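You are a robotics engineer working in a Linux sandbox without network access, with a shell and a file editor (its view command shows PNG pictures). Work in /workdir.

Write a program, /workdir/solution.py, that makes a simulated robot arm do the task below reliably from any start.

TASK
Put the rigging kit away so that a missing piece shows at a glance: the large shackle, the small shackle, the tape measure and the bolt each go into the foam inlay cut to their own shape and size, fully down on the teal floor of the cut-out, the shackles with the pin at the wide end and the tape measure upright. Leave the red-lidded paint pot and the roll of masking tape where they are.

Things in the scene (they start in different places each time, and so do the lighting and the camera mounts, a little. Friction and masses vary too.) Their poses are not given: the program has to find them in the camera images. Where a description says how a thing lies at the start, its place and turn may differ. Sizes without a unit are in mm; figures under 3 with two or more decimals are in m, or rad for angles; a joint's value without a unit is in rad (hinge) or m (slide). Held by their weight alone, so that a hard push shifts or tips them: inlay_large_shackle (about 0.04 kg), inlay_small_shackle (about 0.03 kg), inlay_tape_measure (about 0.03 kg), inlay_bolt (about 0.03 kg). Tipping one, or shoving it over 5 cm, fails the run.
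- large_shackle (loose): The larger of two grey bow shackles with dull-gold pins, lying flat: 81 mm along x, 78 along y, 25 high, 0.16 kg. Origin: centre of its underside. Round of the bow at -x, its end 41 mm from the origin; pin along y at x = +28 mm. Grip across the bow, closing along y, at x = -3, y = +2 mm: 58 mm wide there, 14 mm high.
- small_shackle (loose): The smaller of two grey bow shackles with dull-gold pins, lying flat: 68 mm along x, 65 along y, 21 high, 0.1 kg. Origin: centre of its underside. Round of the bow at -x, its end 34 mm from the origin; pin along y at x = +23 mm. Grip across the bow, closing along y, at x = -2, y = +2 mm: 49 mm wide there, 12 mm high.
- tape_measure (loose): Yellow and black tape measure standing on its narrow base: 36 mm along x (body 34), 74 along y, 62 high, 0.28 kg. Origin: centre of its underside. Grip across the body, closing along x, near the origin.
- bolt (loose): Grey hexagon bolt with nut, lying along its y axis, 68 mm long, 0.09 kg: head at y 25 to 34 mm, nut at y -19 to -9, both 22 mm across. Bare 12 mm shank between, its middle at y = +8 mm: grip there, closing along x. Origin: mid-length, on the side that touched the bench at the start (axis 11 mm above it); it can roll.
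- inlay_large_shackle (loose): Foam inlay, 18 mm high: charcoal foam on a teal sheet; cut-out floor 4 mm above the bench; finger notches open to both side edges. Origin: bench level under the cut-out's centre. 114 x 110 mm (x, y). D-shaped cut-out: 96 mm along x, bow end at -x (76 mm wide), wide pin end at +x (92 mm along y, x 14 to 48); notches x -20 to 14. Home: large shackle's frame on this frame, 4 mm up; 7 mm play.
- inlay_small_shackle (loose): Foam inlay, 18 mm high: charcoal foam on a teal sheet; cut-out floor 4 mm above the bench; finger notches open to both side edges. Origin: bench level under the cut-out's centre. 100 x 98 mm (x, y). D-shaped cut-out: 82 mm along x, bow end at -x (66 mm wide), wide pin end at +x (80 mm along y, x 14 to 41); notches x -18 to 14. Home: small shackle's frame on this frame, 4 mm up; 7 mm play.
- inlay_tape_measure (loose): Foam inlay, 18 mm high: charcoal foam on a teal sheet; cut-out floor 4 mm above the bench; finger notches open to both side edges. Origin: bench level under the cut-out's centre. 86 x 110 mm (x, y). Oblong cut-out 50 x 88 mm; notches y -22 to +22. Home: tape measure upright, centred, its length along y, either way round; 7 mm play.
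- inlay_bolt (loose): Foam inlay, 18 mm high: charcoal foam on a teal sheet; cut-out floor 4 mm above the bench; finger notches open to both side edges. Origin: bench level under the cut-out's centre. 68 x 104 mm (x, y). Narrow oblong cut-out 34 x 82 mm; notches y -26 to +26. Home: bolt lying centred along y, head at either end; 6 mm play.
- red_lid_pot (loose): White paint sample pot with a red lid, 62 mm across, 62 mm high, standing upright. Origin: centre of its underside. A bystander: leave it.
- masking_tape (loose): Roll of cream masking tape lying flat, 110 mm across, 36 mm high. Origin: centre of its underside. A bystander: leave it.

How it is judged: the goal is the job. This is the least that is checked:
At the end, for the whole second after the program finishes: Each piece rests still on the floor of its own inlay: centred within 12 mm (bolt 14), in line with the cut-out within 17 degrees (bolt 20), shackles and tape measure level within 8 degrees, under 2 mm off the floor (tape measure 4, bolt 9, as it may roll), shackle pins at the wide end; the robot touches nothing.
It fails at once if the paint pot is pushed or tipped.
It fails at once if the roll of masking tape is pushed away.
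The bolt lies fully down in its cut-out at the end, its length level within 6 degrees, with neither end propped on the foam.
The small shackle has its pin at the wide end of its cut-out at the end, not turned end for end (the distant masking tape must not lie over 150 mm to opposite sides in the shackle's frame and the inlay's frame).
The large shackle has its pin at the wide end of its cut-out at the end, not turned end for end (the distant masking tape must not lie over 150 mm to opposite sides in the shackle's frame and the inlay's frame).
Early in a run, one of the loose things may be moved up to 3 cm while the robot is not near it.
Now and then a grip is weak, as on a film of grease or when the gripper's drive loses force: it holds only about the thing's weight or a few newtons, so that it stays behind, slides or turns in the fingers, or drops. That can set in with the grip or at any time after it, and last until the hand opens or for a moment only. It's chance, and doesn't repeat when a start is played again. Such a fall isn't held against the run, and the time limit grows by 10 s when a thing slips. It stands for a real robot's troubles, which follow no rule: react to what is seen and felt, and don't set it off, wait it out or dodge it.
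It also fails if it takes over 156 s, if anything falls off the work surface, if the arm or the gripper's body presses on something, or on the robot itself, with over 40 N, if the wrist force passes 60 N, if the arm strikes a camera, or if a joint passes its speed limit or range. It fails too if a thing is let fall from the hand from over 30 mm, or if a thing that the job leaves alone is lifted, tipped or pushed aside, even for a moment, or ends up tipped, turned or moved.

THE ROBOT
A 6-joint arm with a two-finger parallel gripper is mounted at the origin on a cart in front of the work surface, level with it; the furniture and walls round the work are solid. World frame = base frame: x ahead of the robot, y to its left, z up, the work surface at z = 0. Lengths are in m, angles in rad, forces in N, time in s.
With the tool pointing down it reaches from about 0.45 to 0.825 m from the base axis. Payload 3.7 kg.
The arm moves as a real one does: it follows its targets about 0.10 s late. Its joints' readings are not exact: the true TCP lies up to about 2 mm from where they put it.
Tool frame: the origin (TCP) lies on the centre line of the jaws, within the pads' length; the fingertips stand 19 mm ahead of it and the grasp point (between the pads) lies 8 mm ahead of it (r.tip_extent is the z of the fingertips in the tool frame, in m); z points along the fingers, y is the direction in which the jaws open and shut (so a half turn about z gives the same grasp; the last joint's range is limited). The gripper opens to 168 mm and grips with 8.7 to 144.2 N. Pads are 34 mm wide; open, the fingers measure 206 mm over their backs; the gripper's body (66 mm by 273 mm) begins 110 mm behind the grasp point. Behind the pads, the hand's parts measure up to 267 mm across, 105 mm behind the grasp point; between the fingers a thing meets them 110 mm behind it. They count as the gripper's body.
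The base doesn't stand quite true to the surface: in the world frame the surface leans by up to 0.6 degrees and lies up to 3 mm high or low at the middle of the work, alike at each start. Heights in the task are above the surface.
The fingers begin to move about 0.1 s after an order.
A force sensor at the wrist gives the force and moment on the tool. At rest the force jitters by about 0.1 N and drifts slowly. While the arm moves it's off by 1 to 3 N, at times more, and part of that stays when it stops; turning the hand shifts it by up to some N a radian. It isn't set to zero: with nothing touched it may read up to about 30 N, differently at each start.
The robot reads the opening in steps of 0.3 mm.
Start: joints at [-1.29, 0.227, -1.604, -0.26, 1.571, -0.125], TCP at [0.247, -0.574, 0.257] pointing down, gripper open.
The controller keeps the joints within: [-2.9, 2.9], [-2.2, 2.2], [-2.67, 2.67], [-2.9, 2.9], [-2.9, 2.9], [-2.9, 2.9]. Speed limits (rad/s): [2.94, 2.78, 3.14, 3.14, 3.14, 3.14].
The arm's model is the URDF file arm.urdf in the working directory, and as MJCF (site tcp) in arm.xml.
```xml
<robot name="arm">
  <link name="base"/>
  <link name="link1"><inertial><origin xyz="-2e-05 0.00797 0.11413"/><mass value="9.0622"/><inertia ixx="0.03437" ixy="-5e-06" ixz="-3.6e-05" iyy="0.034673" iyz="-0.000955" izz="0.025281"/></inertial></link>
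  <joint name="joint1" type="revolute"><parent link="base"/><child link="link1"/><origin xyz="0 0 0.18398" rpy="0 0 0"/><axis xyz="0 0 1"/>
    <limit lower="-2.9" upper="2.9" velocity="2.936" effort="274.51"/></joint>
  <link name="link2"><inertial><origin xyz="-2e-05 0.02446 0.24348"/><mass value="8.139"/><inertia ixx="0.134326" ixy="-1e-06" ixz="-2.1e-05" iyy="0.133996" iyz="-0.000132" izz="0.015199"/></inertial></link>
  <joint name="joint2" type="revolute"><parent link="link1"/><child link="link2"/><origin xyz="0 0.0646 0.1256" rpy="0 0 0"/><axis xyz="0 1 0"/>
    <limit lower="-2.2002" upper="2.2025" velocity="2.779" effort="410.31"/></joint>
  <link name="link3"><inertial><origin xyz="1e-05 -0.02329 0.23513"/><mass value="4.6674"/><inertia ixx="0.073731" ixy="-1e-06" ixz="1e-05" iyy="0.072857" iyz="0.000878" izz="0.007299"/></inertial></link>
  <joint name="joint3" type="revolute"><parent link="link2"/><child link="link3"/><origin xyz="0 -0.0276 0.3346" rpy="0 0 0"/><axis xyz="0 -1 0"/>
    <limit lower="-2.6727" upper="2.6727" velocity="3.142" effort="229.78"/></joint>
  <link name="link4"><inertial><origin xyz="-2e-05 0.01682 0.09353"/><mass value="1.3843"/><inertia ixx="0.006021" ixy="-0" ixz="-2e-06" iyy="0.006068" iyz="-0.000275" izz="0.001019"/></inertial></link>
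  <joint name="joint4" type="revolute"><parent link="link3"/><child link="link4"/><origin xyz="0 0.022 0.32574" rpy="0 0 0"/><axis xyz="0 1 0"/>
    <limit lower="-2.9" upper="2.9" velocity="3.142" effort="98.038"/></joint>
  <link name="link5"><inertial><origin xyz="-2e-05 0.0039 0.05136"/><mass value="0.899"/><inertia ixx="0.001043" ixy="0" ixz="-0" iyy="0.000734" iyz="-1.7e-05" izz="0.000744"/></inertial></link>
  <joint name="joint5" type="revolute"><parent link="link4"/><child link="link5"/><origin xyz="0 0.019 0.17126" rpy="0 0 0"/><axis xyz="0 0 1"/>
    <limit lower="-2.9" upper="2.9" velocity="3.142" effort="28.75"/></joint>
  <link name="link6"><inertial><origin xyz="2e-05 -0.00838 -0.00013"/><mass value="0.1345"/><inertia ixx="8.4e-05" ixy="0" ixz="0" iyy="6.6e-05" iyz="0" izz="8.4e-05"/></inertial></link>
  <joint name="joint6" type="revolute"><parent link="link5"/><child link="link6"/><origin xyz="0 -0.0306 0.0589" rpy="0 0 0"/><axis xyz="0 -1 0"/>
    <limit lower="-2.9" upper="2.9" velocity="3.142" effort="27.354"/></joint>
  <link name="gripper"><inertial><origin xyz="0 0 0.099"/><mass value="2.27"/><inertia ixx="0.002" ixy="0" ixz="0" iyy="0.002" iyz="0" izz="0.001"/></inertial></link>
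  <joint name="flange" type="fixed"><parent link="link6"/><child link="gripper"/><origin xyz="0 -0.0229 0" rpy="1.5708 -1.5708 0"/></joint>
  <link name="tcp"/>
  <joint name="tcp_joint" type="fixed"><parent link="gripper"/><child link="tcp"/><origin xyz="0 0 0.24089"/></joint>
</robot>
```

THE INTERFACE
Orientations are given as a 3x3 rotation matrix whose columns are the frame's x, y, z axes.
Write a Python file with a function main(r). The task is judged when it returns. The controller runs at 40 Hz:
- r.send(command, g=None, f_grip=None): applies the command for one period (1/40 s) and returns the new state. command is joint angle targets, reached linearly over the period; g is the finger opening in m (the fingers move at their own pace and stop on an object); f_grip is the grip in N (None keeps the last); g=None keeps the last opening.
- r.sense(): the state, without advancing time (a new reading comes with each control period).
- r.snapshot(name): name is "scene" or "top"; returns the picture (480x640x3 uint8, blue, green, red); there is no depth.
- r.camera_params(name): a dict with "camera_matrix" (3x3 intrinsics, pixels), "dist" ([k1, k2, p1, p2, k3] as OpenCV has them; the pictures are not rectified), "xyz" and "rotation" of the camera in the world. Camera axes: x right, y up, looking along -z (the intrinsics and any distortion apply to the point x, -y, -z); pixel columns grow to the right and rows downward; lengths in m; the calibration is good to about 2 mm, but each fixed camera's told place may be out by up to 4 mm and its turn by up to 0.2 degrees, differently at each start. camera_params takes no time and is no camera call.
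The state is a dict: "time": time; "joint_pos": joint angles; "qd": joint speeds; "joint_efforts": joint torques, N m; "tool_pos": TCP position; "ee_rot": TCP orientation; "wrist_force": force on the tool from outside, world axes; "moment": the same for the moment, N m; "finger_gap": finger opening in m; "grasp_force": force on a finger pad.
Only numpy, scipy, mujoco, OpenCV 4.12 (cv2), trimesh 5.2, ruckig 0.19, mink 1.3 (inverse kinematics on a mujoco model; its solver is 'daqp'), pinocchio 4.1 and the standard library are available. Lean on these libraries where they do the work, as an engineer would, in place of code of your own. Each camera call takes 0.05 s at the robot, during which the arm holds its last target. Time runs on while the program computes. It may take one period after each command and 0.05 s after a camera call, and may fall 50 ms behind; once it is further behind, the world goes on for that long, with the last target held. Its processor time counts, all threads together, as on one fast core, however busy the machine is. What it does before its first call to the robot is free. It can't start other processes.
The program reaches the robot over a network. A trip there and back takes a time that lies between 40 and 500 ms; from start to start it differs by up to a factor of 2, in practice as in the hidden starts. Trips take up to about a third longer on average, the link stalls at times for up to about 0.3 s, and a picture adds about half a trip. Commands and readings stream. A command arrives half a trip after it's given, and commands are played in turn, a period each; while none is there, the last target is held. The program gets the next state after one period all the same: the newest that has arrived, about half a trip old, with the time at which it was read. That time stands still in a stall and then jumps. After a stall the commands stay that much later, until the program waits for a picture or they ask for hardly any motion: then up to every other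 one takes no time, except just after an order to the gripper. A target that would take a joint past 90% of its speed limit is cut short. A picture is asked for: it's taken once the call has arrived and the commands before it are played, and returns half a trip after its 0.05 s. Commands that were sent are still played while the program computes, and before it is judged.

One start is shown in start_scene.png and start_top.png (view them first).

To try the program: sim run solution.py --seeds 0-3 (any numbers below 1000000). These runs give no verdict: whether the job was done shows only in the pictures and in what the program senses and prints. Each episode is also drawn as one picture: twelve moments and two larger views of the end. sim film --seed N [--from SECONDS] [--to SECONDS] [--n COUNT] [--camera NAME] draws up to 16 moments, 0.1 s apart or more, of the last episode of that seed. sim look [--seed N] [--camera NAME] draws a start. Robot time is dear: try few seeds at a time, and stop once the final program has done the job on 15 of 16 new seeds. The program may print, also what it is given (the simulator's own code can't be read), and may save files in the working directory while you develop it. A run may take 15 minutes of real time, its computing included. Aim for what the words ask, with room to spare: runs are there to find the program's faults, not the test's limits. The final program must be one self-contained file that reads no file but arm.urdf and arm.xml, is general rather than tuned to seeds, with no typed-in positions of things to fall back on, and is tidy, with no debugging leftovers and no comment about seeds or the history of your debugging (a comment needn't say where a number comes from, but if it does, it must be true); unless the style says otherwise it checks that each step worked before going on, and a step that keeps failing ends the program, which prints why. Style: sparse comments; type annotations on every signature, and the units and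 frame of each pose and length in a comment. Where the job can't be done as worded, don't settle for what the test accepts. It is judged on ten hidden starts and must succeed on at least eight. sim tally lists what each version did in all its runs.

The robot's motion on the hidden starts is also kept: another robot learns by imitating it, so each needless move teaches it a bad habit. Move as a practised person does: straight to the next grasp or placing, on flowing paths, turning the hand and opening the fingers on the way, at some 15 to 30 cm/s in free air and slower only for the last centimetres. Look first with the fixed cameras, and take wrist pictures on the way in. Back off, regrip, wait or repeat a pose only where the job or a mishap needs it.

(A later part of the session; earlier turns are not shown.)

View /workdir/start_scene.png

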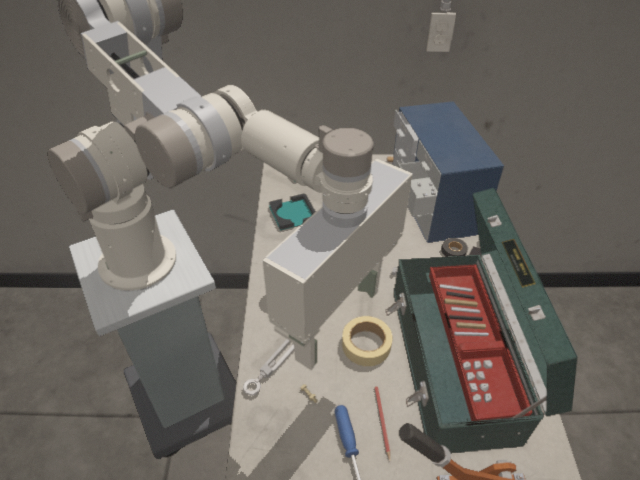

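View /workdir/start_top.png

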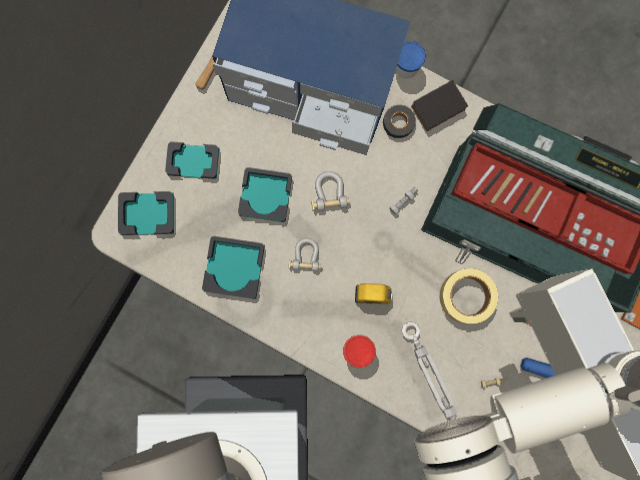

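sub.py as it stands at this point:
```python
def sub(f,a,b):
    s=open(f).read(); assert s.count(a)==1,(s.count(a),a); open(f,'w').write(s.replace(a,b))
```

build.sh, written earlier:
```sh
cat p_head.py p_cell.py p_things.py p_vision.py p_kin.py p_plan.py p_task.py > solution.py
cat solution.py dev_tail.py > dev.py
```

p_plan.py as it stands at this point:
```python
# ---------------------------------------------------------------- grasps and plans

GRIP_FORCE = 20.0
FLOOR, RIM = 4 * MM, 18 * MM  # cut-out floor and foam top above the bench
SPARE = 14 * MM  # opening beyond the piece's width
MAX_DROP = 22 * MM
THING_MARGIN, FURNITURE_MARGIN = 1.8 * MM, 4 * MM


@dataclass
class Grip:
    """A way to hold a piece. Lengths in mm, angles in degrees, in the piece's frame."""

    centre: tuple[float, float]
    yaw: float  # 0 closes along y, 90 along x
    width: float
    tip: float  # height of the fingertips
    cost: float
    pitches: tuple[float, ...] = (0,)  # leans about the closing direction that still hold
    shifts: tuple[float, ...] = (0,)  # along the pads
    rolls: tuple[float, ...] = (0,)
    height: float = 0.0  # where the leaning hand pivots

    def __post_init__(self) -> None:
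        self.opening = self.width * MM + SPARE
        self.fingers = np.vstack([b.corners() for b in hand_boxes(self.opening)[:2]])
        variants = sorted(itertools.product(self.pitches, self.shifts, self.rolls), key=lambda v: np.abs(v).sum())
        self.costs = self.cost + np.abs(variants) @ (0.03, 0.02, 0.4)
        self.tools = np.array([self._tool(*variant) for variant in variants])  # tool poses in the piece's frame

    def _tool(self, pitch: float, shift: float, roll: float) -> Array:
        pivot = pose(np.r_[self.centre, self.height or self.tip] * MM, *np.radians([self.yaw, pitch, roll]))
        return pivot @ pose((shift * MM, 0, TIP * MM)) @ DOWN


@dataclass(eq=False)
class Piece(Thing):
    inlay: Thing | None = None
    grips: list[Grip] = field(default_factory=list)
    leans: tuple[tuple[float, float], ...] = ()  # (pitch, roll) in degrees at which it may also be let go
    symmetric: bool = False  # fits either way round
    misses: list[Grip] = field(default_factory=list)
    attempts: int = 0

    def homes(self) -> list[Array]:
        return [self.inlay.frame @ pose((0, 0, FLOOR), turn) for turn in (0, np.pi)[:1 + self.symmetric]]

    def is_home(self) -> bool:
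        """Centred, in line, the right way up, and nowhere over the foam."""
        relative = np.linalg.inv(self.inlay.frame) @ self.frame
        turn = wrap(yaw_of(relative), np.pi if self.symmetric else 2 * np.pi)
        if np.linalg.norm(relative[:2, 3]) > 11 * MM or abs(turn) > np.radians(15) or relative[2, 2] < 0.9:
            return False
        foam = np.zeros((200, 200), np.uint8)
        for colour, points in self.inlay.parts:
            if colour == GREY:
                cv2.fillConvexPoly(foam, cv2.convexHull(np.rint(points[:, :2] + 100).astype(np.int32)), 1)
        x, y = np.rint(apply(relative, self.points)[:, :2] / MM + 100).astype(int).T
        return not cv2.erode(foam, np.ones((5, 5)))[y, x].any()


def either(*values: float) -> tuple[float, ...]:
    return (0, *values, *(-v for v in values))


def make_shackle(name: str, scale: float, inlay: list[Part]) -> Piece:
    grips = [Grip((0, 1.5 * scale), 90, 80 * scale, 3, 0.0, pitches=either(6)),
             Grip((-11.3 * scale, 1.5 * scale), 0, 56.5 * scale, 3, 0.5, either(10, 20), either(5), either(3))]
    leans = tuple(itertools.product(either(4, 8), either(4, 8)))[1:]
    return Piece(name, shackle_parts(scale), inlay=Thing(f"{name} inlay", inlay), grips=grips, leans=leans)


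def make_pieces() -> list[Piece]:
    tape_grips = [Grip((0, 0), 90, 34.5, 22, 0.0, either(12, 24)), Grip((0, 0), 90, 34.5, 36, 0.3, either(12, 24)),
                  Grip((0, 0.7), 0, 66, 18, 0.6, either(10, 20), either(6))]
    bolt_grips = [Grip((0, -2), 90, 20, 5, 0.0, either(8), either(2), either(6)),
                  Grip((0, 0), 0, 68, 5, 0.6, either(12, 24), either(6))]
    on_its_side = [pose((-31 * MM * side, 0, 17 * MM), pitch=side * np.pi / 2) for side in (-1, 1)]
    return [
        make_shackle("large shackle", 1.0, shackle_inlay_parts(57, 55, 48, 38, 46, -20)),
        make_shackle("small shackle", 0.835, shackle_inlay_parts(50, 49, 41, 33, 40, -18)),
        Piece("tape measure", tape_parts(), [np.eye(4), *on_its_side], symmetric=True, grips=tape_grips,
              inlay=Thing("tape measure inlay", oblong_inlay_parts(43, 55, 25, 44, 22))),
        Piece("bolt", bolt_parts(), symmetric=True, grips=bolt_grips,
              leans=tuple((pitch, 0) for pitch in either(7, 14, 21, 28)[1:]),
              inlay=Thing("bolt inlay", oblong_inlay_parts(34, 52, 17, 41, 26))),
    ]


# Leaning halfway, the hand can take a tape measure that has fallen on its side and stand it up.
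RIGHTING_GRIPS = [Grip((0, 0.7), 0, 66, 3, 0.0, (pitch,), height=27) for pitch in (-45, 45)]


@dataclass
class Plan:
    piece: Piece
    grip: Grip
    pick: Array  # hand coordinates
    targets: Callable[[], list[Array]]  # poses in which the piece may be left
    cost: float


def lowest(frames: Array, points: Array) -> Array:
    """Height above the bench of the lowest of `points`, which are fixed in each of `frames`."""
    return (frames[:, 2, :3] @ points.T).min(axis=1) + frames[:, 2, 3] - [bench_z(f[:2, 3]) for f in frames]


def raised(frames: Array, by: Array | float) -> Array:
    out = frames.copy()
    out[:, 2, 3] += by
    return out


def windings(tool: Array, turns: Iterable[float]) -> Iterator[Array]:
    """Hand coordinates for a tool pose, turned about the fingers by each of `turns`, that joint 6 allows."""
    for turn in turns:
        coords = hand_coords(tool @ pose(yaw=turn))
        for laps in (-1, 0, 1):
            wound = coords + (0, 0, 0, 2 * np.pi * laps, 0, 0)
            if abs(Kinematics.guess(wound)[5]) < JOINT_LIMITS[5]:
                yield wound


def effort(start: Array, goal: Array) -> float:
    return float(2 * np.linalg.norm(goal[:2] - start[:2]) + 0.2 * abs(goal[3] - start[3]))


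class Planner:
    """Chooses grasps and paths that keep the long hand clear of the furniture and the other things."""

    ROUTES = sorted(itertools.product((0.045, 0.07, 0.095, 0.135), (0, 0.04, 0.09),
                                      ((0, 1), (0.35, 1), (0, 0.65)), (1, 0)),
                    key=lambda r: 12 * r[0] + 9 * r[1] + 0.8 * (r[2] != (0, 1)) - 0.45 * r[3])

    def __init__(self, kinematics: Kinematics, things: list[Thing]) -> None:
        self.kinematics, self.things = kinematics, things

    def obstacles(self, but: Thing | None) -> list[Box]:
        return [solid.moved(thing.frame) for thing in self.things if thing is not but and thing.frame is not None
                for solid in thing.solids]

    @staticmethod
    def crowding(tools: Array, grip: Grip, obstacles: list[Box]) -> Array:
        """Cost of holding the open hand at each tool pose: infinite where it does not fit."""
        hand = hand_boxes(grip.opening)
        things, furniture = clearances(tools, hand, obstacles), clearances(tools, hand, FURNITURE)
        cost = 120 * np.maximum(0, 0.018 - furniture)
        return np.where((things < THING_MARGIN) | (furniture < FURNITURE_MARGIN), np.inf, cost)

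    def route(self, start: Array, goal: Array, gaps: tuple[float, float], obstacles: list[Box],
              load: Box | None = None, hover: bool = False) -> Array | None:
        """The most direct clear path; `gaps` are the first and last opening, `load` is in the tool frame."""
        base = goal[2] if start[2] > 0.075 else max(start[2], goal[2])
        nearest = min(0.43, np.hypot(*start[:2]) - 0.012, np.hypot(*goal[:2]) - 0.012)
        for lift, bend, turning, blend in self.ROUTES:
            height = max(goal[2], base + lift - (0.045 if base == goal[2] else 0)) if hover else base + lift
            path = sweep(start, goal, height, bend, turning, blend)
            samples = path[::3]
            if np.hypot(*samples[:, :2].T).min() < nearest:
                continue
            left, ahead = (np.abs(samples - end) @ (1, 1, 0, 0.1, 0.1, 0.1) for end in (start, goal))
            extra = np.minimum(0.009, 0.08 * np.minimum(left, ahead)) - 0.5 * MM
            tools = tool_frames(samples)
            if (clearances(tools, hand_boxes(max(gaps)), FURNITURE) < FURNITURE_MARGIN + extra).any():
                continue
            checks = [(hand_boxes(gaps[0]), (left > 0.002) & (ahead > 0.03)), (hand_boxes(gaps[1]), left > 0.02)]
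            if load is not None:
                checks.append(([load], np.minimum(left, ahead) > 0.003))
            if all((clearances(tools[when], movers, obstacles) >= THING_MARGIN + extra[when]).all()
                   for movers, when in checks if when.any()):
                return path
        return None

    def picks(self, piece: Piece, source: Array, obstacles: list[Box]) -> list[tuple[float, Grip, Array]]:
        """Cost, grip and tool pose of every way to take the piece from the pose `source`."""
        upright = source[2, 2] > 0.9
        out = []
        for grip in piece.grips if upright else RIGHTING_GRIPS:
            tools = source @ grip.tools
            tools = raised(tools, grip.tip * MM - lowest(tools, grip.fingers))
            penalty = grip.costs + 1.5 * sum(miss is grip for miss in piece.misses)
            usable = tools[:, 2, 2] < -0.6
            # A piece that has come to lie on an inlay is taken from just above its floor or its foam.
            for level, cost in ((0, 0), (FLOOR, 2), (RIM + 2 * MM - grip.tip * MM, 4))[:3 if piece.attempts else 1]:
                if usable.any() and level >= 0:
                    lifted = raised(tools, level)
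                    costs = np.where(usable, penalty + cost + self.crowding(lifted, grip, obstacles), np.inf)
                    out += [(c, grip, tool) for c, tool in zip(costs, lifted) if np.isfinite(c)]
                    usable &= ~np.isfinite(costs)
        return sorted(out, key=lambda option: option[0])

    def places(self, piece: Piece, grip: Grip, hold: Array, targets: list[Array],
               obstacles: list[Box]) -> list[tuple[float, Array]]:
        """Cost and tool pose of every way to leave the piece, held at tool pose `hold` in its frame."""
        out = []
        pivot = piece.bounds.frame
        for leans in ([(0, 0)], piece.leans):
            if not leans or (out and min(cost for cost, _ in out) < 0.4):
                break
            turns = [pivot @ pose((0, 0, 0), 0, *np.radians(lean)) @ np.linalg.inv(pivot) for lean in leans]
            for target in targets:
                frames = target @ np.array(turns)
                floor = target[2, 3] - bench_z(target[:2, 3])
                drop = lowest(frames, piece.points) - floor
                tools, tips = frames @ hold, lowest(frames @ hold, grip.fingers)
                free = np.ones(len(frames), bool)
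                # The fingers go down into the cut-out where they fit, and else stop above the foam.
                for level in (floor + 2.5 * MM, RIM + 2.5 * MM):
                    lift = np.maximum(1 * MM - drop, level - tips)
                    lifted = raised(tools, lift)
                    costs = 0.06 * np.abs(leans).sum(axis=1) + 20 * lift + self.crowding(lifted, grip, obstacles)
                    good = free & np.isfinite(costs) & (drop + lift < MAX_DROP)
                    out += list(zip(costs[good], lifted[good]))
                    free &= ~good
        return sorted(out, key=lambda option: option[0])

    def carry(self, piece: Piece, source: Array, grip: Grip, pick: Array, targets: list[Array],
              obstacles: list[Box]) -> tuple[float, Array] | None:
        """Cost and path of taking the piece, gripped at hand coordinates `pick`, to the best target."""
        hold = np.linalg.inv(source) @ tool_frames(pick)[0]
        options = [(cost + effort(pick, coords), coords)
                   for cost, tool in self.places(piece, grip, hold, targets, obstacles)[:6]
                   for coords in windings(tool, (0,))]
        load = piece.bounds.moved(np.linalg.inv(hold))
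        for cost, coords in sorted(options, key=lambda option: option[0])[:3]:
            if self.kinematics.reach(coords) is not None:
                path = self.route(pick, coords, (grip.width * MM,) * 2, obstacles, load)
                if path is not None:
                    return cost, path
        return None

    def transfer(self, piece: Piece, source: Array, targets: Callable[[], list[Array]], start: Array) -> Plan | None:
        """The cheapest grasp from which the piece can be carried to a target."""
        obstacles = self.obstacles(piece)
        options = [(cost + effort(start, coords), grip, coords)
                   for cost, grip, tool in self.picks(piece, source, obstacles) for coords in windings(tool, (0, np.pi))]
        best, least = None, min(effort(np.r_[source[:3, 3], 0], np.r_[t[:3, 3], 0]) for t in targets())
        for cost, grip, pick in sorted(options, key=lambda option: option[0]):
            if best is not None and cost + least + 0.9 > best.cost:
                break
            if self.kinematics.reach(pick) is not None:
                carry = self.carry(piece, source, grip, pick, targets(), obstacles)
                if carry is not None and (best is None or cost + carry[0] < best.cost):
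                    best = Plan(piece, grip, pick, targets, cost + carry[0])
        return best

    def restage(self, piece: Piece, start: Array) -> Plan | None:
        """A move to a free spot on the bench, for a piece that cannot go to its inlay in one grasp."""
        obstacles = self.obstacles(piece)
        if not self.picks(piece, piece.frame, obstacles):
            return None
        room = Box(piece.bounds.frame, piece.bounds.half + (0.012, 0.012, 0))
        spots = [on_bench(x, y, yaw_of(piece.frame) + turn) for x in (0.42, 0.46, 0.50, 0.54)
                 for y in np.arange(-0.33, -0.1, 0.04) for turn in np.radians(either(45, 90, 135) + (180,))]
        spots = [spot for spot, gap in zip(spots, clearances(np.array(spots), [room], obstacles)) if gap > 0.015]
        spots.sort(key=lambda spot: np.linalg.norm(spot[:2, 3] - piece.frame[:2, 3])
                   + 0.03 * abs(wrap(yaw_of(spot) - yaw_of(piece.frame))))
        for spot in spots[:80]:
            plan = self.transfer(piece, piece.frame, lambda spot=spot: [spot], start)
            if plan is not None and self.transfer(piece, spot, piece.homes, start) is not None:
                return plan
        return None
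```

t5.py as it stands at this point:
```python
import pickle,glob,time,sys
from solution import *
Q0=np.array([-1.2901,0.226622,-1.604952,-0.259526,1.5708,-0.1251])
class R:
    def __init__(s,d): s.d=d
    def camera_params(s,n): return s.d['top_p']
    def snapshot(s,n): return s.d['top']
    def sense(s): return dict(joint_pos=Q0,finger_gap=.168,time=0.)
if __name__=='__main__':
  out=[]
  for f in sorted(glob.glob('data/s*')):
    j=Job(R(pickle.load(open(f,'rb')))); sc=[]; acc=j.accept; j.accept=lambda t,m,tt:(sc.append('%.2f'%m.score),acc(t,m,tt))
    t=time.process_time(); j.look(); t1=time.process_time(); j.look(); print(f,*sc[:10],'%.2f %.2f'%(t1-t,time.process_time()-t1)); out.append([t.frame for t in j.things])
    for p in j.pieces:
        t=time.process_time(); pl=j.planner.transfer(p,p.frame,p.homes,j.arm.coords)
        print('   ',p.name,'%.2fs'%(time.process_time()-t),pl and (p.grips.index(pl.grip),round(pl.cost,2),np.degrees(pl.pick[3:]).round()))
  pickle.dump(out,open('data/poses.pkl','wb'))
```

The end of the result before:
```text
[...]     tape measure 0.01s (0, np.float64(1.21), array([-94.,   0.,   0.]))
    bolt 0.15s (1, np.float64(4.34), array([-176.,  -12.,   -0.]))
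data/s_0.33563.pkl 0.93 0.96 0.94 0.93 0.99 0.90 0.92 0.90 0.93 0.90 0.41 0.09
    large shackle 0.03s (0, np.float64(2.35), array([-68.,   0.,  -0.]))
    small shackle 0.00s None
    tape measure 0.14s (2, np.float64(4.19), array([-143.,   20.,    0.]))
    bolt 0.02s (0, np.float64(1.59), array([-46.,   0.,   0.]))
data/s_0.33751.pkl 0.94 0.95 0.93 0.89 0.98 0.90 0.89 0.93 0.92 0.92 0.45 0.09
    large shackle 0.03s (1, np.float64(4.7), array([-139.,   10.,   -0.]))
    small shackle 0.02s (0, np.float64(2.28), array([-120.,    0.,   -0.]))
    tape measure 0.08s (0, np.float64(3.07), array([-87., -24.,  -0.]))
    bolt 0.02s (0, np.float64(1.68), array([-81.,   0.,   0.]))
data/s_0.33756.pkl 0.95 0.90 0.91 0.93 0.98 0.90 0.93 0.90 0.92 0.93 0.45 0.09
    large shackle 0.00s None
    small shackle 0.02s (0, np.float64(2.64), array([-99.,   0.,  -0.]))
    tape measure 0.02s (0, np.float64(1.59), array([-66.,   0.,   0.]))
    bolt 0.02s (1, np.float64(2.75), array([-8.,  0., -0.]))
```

```bash
cd /workdir; python - <<'E'
from sub import sub
sub('p_plan.py','''    grips = [Grip((0, 1.5 * scale), 90, 80 * scale, 3, 0.0, pitches=either(6)),
             Grip((-11.3 * scale, 1.5 * scale), 0, 56.5 * scale, 3, 0.5, either(10, 20), either(5), either(3))]
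''','''    parts = shackle_parts(scale)
    grips = [Grip((0, 1.5 * scale), 90, 80 * scale, 3, 0.0, pitches=either(6)),
             Grip((-11.3 * scale, 1.5 * scale), 0, 56.5 * scale, 3, 0.4, either(10, 20), either(5), either(3))]
    # Diagonal grips, between the round of the bow and the corner of an eye or of the pin's head.
    points = np.vstack([points for _, points in parts])[:, :2]
    for angle in (22, 33, 44, -31, -41, -50):
        along = points @ (np.cos(np.radians(angle)), np.sin(np.radians(angle)))
        centre = (points[along.argmin()] + points[along.argmax()]) / 2
        grips.append(Grip(tuple(centre), angle + 90, np.ptp(along), 3, 0.5 + 0.015 * abs(abs(angle) - 36), either(8)))
''')
sub('p_plan.py','Piece(name, shackle_parts(scale),','Piece(name, parts,')
E
sh build.sh
cat > t6.py <<'E'
from t5 import *
import collections
P=pickle.load(open('data/poses.pkl','rb')); j=Job(R(pickle.load(open(sorted(glob.glob('data/s*'))[0],'rb'))))
rng=np.random.default_rng(int(sys.argv[1])); C=collections.Counter(); start=j.arm.coords.copy(); TT=[]
for it in range(int(sys.argv[2])):
    a,b=P[rng.integers(14)],P[rng.integers(14)]
    F=[f.copy() for f in a[:4]+b[4:]]
    for i,k in ((0,1),(2,3),(6,7)):
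        if rng.random()<.5: F[i],F[k]=F[k],F[i]
    if rng.random()<.5:
        k=rng.permutation(4)+6; xy=[F[i][:2,3].copy() for i in k]
        for i in range(4): F[6+i][:2,3]=xy[i]
    k=rng.choice([0,1,2,3,6,7,8,9]); an=rng.random()*6.28; F[k][:2,3]+=rng.uniform(.01,.03)*np.array([np.cos(an),np.sin(an)])
    for t,f in zip(j.things,F): t.frame=on_bench(*f[:2,3],yaw_of(f)); t.seen=1e9; t.attempts=0
    if any(clearances(t.frame[None],[t.bounds],j.planner.obstacles(t))[0]<.006 for t in j.things[:4]+j.pieces): continue
    j.arm.coords=start; j.arm.opening=.168; left=list(j.pieces); C['n']+=1
    try:
        while left:
            t=time.process_time(); pl=j.choose(left); p=pl.piece; path=j.approach(pl); TT.append(time.process_time()-t)
            c=j.planner.carry(p,p.frame,pl.grip,pl.pick,pl.targets(),j.planner.obstacles(p))[1]
            for x in np.vstack([path,c])[::10]:
                if j.kinematics.reach(x) is None: C['pathreach']+=1; break
            hold=np.linalg.inv(tool_frames(pl.pick)[0])@p.frame; f=tool_frames(c[-1])[0]@hold; old=p.frame
            p.frame=on_bench(*f[:2,3],yaw_of(f)); j.arm.coords=c[-1]; j.arm.opening=pl.grip.opening
            C[p.name.split()[-1],p.grips.index(pl.grip)]+=1
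            if p.is_home(): left.remove(p)
            else: C['restage']+=1; print('restage',p.name,old[:2,3].round(3),round(np.degrees(yaw_of(old))),p.inlay.frame[:2,3].round(3),round(np.degrees(yaw_of(p.inlay.frame))),round(TT[-1],2))
    except Failure as e:
        C['fail']+=1; print(e,[(p.frame[:2,3].round(3),round(np.degrees(yaw_of(p.frame))),p.inlay.frame[:2,3].round(3),round(np.degrees(yaw_of(p.inlay.frame)))) for p in left],j.arm.coords.round(2))
print(sorted(C.items(),key=str),np.percentile(TT,[50,90,99]).round(2))
E
export OMP_NUM_THREADS=1; for i in 1 2 3; do python t6.py $i 100 > data/o$i.txt 2>&1 & done; wait; cat data/o?.txt
```

```text
restage large shackle [ 0.454 -0.358] 147 [0.662 0.09 ] 8 0.3
there is no clear path to the large shackle [(array([ 0.61 , -0.354]), -174, array([0.544, 0.13 ]), 5)] [ 0.7   0.07  0.04  1.37  0.   -0.  ]
restage large shackle [ 0.59  -0.217] 164 [0.544 0.13 ] 5 0.29
there is no clear path to the tape measure [(array([ 0.379, -0.31 ]), 152, array([ 0.469, -0.041]), -10), (array([ 0.451, -0.206]), 152, array([0.658, 0.089]), -9), (array([ 0.419, -0.428]), -3, array([0.507, 0.131]), 3), (array([ 0.565, -0.309]), 28, array([ 0.634, -0.071]), 171)] [ 0.25 -0.57  0.26 -1.17  0.    0.  ]
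the hand has no room to move the large shackle [(array([ 0.612, -0.246]), 151, array([0.703, 0.064]), -11)] [ 0.44  0.01  0.04 -0.13  0.   -0.  ]
there is no clear path to the large shackle [(array([ 0.318, -0.291]), -164, array([0.499, 0.099]), -10)] [ 0.43 -0.07  0.04 -0.13  0.   -0.  ]
there is no clear path to the small shackle [(array([ 0.61 , -0.354]), -174, array([ 0.461, -0.03 ]), -3)] [ 0.65  0.07  0.04  1.51  0.   -0.  ]
restage large shackle [ 0.59  -0.217] 164 [ 0.433 -0.063] -7 0.12
the hand has no room to move the large shackle [(array([ 0.419, -0.428]), 152, array([0.562, 0.145]), -9)] [ 0.43 -0.04  0.04 -1.7  -0.1   0.  ]
restage large shackle [ 0.59  -0.217] 164 [0.692 0.077] 10 0.37
the hand has no room to move the tape measure [(array([ 0.39 , -0.314]), -6, array([ 0.65 , -0.138]), 6)] [ 0.63  0.05  0.03  1.57  0.   -0.  ]
the hand has no room to move the large shackle [(array([ 0.419, -0.428]), 152, array([0.499, 0.099]), -10)] [ 0.44 -0.07  0.04  1.44  0.1  -0.  ]
the hand has no room to move the tape measure [(array([ 0.379, -0.31 ]), -3, array([ 0.659, -0.113]), 6)] [ 0.62  0.04  0.04  0.    0.   -0.  ]
restage small shackle [ 0.59  -0.217] 164 [0.515 0.122] 6 0.23
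the hand has no room to move the tape measure [(array([ 0.385, -0.318]), 55, array([ 0.659, -0.113]), 6)] [ 0.52  0.14  0.04  0.71  0.   -0.  ]
the hand has no room to move the small shackle [(array([ 0.613, -0.269]), -152, array([0.499, 0.099]), -10)] [ 0.61 -0.06  0.04 -0.01  0.   -0.  ]
the hand has no room to move the tape measure [(array([ 0.419, -0.428]), -3, array([ 0.659, -0.113]), 6)] [ 0.48 -0.02  0.04 -1.76 -0.1  -0.  ]
restage small shackle [ 0.318 -0.291] -157 [0.494 0.081] 10 1.03
the hand has no room to move the large shackle [(array([ 0.419, -0.428]), 152, array([ 0.437, -0.069]), -8)] [ 0.64  0.1   0.05 -0.06 -0.37 -0.  ]
the hand has no room to move the small shackle [(array([ 0.614, -0.218]), -157, array([ 0.484, -0.021]), -11)] [ 0.63  0.05  0.05 -1.57 -0.21 -0.  ]
the hand has no room to move the small shackle [(array([ 0.614, -0.218]), -157, array([0.688, 0.051]), -11)] [ 0.64 -0.1   0.05 -0.04 -0.35 -0.  ]
the hand has no room to move the large shackle [(array([ 0.612, -0.246]), 151, array([0.499, 0.099]), -10)] [ 0.62 -0.06  0.04 -0.01 -0.12 -0.  ]
restage large shackle [ 0.629 -0.36 ] -174 [0.682 0.04 ] 2 0.23
[('fail', 16), ('n', 78), ('pathreach', 1), ('restage', 7), (('bolt', 0), 51), (('bolt', 1), 26), (('measure', 0), 48), (('measure', 2), 25), (('shackle', 0), 83), (('shackle', 1), 17), (('shackle', 2), 5), (('shackle', 3), 10), (('shackle', 4), 9), (('shackle', 5), 9), (('shackle', 6), 10), (('shackle', 7), 7)] [0.03 0.22 0.62]
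there is no clear path to the small shackle [(array([ 0.606, -0.303]), -139, array([ 0.484, -0.021]), -11), (array([ 0.386, -0.307]), 3, array([ 0.659, -0.113]), 6)] [ 0.52  0.15  0.04  1.42  0.   -0.  ]
there is no clear path to the tape measure [(array([ 0.4  , -0.199]), 147, array([ 0.452, -0.025]), -6), (array([ 0.522, -0.342]), -159, array([0.68 , 0.074]), 8), (array([ 0.437, -0.373]), -10, array([ 0.605, -0.082]), 2), (array([ 0.503, -0.19 ]), 12, array([0.493, 0.118]), -5)] [ 0.25 -0.57  0.26 -1.17  0.    0.  ]
there is no clear path to the small shackle [(array([ 0.413, -0.27 ]), -158, array([ 0.433, -0.047]), -7), (array([ 0.61 , -0.354]), -174, array([0.562, 0.145]), -9)] [ 0.68  0.01  0.05 -1.59 -0.21 -0.  ]
the hand has no room to move the large shackle [(array([ 0.613, -0.269]), -152, array([0.499, 0.099]), -10)] [ 0.44 -0.07  0.04  0.9   0.   -0.  ]
the hand has no room to move the tape measure [(array([ 0.485, -0.292]), -6, array([ 0.659, -0.113]), 6)] [ 0.52  0.15  0.04  1.42  0.   -0.  ]
the hand has no room to move the large shackle [(array([ 0.612, -0.246]), 151, array([0.654, 0.071]), -3)] [ 0.61 -0.07  0.05  1.71  0.42 -0.  ]
the hand has no room to move the small shackle [(array([ 0.613, -0.269]), -152, array([0.688, 0.051]), -11)] [ 0.63 -0.1   0.05 -0.04 -0.35 -0.  ]
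restage small shackle [ 0.59  -0.217] 164 [0.652 0.065] -9 0.28
the hand has no room to move the tape measure [(array([ 0.612, -0.246]), 24, array([ 0.659, -0.113]), 6)] [ 0.63  0.05  0.04  0.    0.   -0.  ]
there is no clear path to the small shackle [(array([ 0.61 , -0.354]), -174, array([0.544, 0.13 ]), 5)] [ 0.7   0.07  0.04  1.37  0.   -0.  ]
restage small shackle [ 0.606 -0.218] 151 [ 0.433 -0.047] -7 0.14
the hand has no room to move the small shackle [(array([ 0.613, -0.269]), -152, array([ 0.521, -0.057]), 1)] [ 0.68 -0.02  0.05 -0.1  -0.35 -0.  ]
the hand has no room to move the large shackle [(array([ 0.419, -0.428]), 152, array([ 0.459, -0.087]), -2)] [ 0.64 -0.05  0.04 -0.02  0.   -0.  ]
the hand has no room to move the small shackle [(array([ 0.628, -0.257]), -152, array([ 0.459, -0.087]), -2)] [ 0.62 -0.06  0.04 -0.02  0.   -0.  ]
restage small shackle [ 0.318 -0.291] -157 [0.499 0.099] -10 1.15
restage large shackle [ 0.59  -0.217] 164 [ 0.452 -0.025] -6 0.16
the hand has no room to move the tape measure [(array([ 0.612, -0.246]), 24, array([0.562, 0.149]), 174)] [ 0.69  0.07  0.04 -1.75  0.    0.  ]
the hand has no room to move the tape measure [(array([ 0.53 , -0.196]), 33, array([ 0.659, -0.113]), 6)] [ 0.64  0.06  0.03 -1.57  0.   -0.  ]
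the hand has no room to move the large shackle [(array([ 0.627, -0.28 ]), -152, array([ 0.639, -0.077]), -5)] [ 0.46 -0.04  0.04  0.14  0.   -0.  ]
restage small shackle [ 0.59  -0.217] 164 [ 0.433 -0.047] -7 0.16
the hand has no room to move the large shackle [(array([ 0.613, -0.269]), -152, array([0.474, 0.127]), -9)] [ 0.6   0.12  0.05 -0.01 -0.35 -0.  ]
the hand has no room to move the small shackle [(array([ 0.626, -0.22 ]), -157, array([0.639, 0.091]), -8)] [ 0.5   0.11  0.04 -0.07  0.21 -0.  ]
the hand has no room to move the tape measure [(array([ 0.613, -0.269]), 3, array([ 0.659, -0.113]), 6)] [ 0.52  0.14  0.04 -2.26  0.   -0.  ]
restage small shackle [ 0.59  -0.217] 164 [0.703 0.064] -11 0.66
restage large shackle [ 0.614 -0.218] 163 [0.692 0.077] 10 0.38
the hand has no room to move the large shackle [(array([ 0.627, -0.237]), 151, array([0.703, 0.064]), -11)] [ 0.54  0.13  0.04 -1.48  0.   -0.  ]
the hand has no room to move the large shackle [(array([ 0.612, -0.246]), 151, array([ 0.469, -0.041]), -10)] [ 0.65 -0.09  0.05 -0.15 -0.33 -0.  ]
[('fail', 20), ('n', 81), ('restage', 7), (('bolt', 0), 50), (('bolt', 1), 30), (('measure', 0), 43), (('measure', 1), 2), (('measure', 2), 29), (('shackle', 0), 82), (('shackle', 1), 21), (('shackle', 2), 5), (('shackle', 3), 11), (('shackle', 4), 13), (('shackle', 5), 6), (('shackle', 6), 10), (('shackle', 7), 4)] [0.04 0.17 0.49]
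the hand has no room to move the large shackle [(array([ 0.613, -0.269]), -152, array([0.515, 0.122]), 6)] [ 0.45 -0.04  0.04  0.11  0.   -0.  ]
restage large shackle [ 0.59  -0.217] 164 [ 0.639 -0.077] -5 0.45
restage large shackle [ 0.582 -0.208] 164 [0.694 0.072] -10 0.64
restage large shackle [ 0.621 -0.195] 163 [0.654 0.071] -3 0.36
restage large shackle [ 0.59  -0.217] 164 [0.688 0.051] -11 0.33
restage large shackle [ 0.568 -0.286] 151 [0.703 0.064] -11 0.27
the hand has no room to move the large shackle [(array([ 0.419, -0.428]), 152, array([ 0.547, -0.055]), 1)] [ 0.68 -0.02  0.05 -0.1  -0.37 -0.  ]
restage small shackle [ 0.59  -0.217] 164 [0.654 0.071] -3 0.39
the hand has no room to move the small shackle [(array([ 0.612, -0.246]), 151, array([ 0.484, -0.021]), -11)] [ 0.64 -0.11  0.05  0.11 -0.54 -0.  ]
there is no clear path to the tape measure [(array([ 0.379, -0.31 ]), 152, array([ 0.482, -0.041]), 8), (array([ 0.565, -0.309]), 152, array([0.639, 0.091]), -8), (array([ 0.419, -0.428]), -3, array([ 0.622, -0.095]), 10), (array([ 0.451, -0.206]), 28, array([0.498, 0.11 ]), -4)] [ 0.25 -0.57  0.26 -1.17  0.    0.  ]
there is no clear path to the large shackle [(array([ 0.61 , -0.354]), -174, array([0.515, 0.122]), 6)] [ 0.69  0.08  0.04  1.74 -0.1  -0.  ]
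there is no clear path to the tape measure [(array([ 0.318, -0.291]), -4, array([0.438, 0.008]), 172)] [ 0.54  0.13  0.04  1.66  0.   -0.  ]
restage small shackle [ 0.59  -0.217] 164 [0.633 0.085] 8 0.24
restage small shackle [ 0.59  -0.217] 164 [0.525 0.021] -5 0.13
there is no clear path to the small shackle [(array([ 0.414, -0.247]), -158, array([0.49 , 0.114]), -9), (array([ 0.61 , -0.354]), -174, array([ 0.521, -0.057]), 1)] [ 0.69 -0.01  0.05 -1.67 -0.42  0.  ]
restage small shackle [ 0.568 -0.286] 151 [0.682 0.04 ] 2 0.3
the hand has no room to move the tape measure [(array([ 0.613, -0.269]), 3, array([ 0.659, -0.113]), 6)] [ 0.52  0.12  0.04 -2.59 -0.14 -0.  ]
the hand has no room to move the large shackle [(array([ 0.612, -0.246]), 151, array([ 0.521, -0.057]), 1)] [ 0.66 -0.03  0.04 -0.1  -0.12 -0.  ]
the hand has no room to move the tape measure [(array([ 0.612, -0.246]), 24, array([0.642, 0.098]), -3)] [ 0.62 -0.06  0.04 -0.01 -0.12 -0.  ]
there is no clear path to the small shackle [(array([ 0.61 , -0.354]), -174, array([ 0.459, -0.087]), -2)] [ 0.65  0.08  0.03 -1.56  0.   -0.  ]
restage large shackle [ 0.59  -0.217] 164 [ 0.452 -0.025] -6 0.16
the hand has no room to move the small shackle [(array([ 0.613, -0.269]), -152, array([0.494, 0.081]), 10)] [ 0.46 -0.1   0.04  0.99  0.   -0.  ]
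the hand has no room to move the large shackle [(array([ 0.419, -0.428]), 152, array([0.703, 0.064]), -11)] [ 0.54  0.13  0.04 -1.48 -0.1  -0.  ]
there is no clear path to the bolt [(array([ 0.318, -0.291]), 4, array([0.438, 0.008]), 172)] [ 0.54  0.13  0.04 -1.48  0.   -0.  ]
restage large shackle [ 0.59  -0.217] 164 [ 0.461 -0.03 ] -3 0.14
the hand has no room to move the bolt [(array([ 0.614, -0.218]), 31, array([ 0.496, -0.121]), 7)] [ 0.53  0.02  0.04 -1.66 -0.1  -0.  ]
the hand has no room to move the large shackle [(array([ 0.419, -0.428]), 152, array([0.494, 0.081]), 10)] [ 0.62 -0.06  0.04 -0.02  0.   -0.  ]
restage small shackle [ 0.59  -0.217] 164 [0.658 0.089] -9 0.32
[('fail', 16), ('n', 84), ('pathreach', 1), ('restage', 12), (('bolt', 0), 52), (('bolt', 1), 29), (('measure', 0), 63), (('measure', 1), 1), (('measure', 2), 16), (('shackle', 0), 79), (('shackle', 1), 27), (('shackle', 2), 3), (('shackle', 3), 15), (('shackle', 4), 12), (('shackle', 5), 6), (('shackle', 6), 16), (('shackle', 7), 9)] [0.04 0.24 0.5 ]
```

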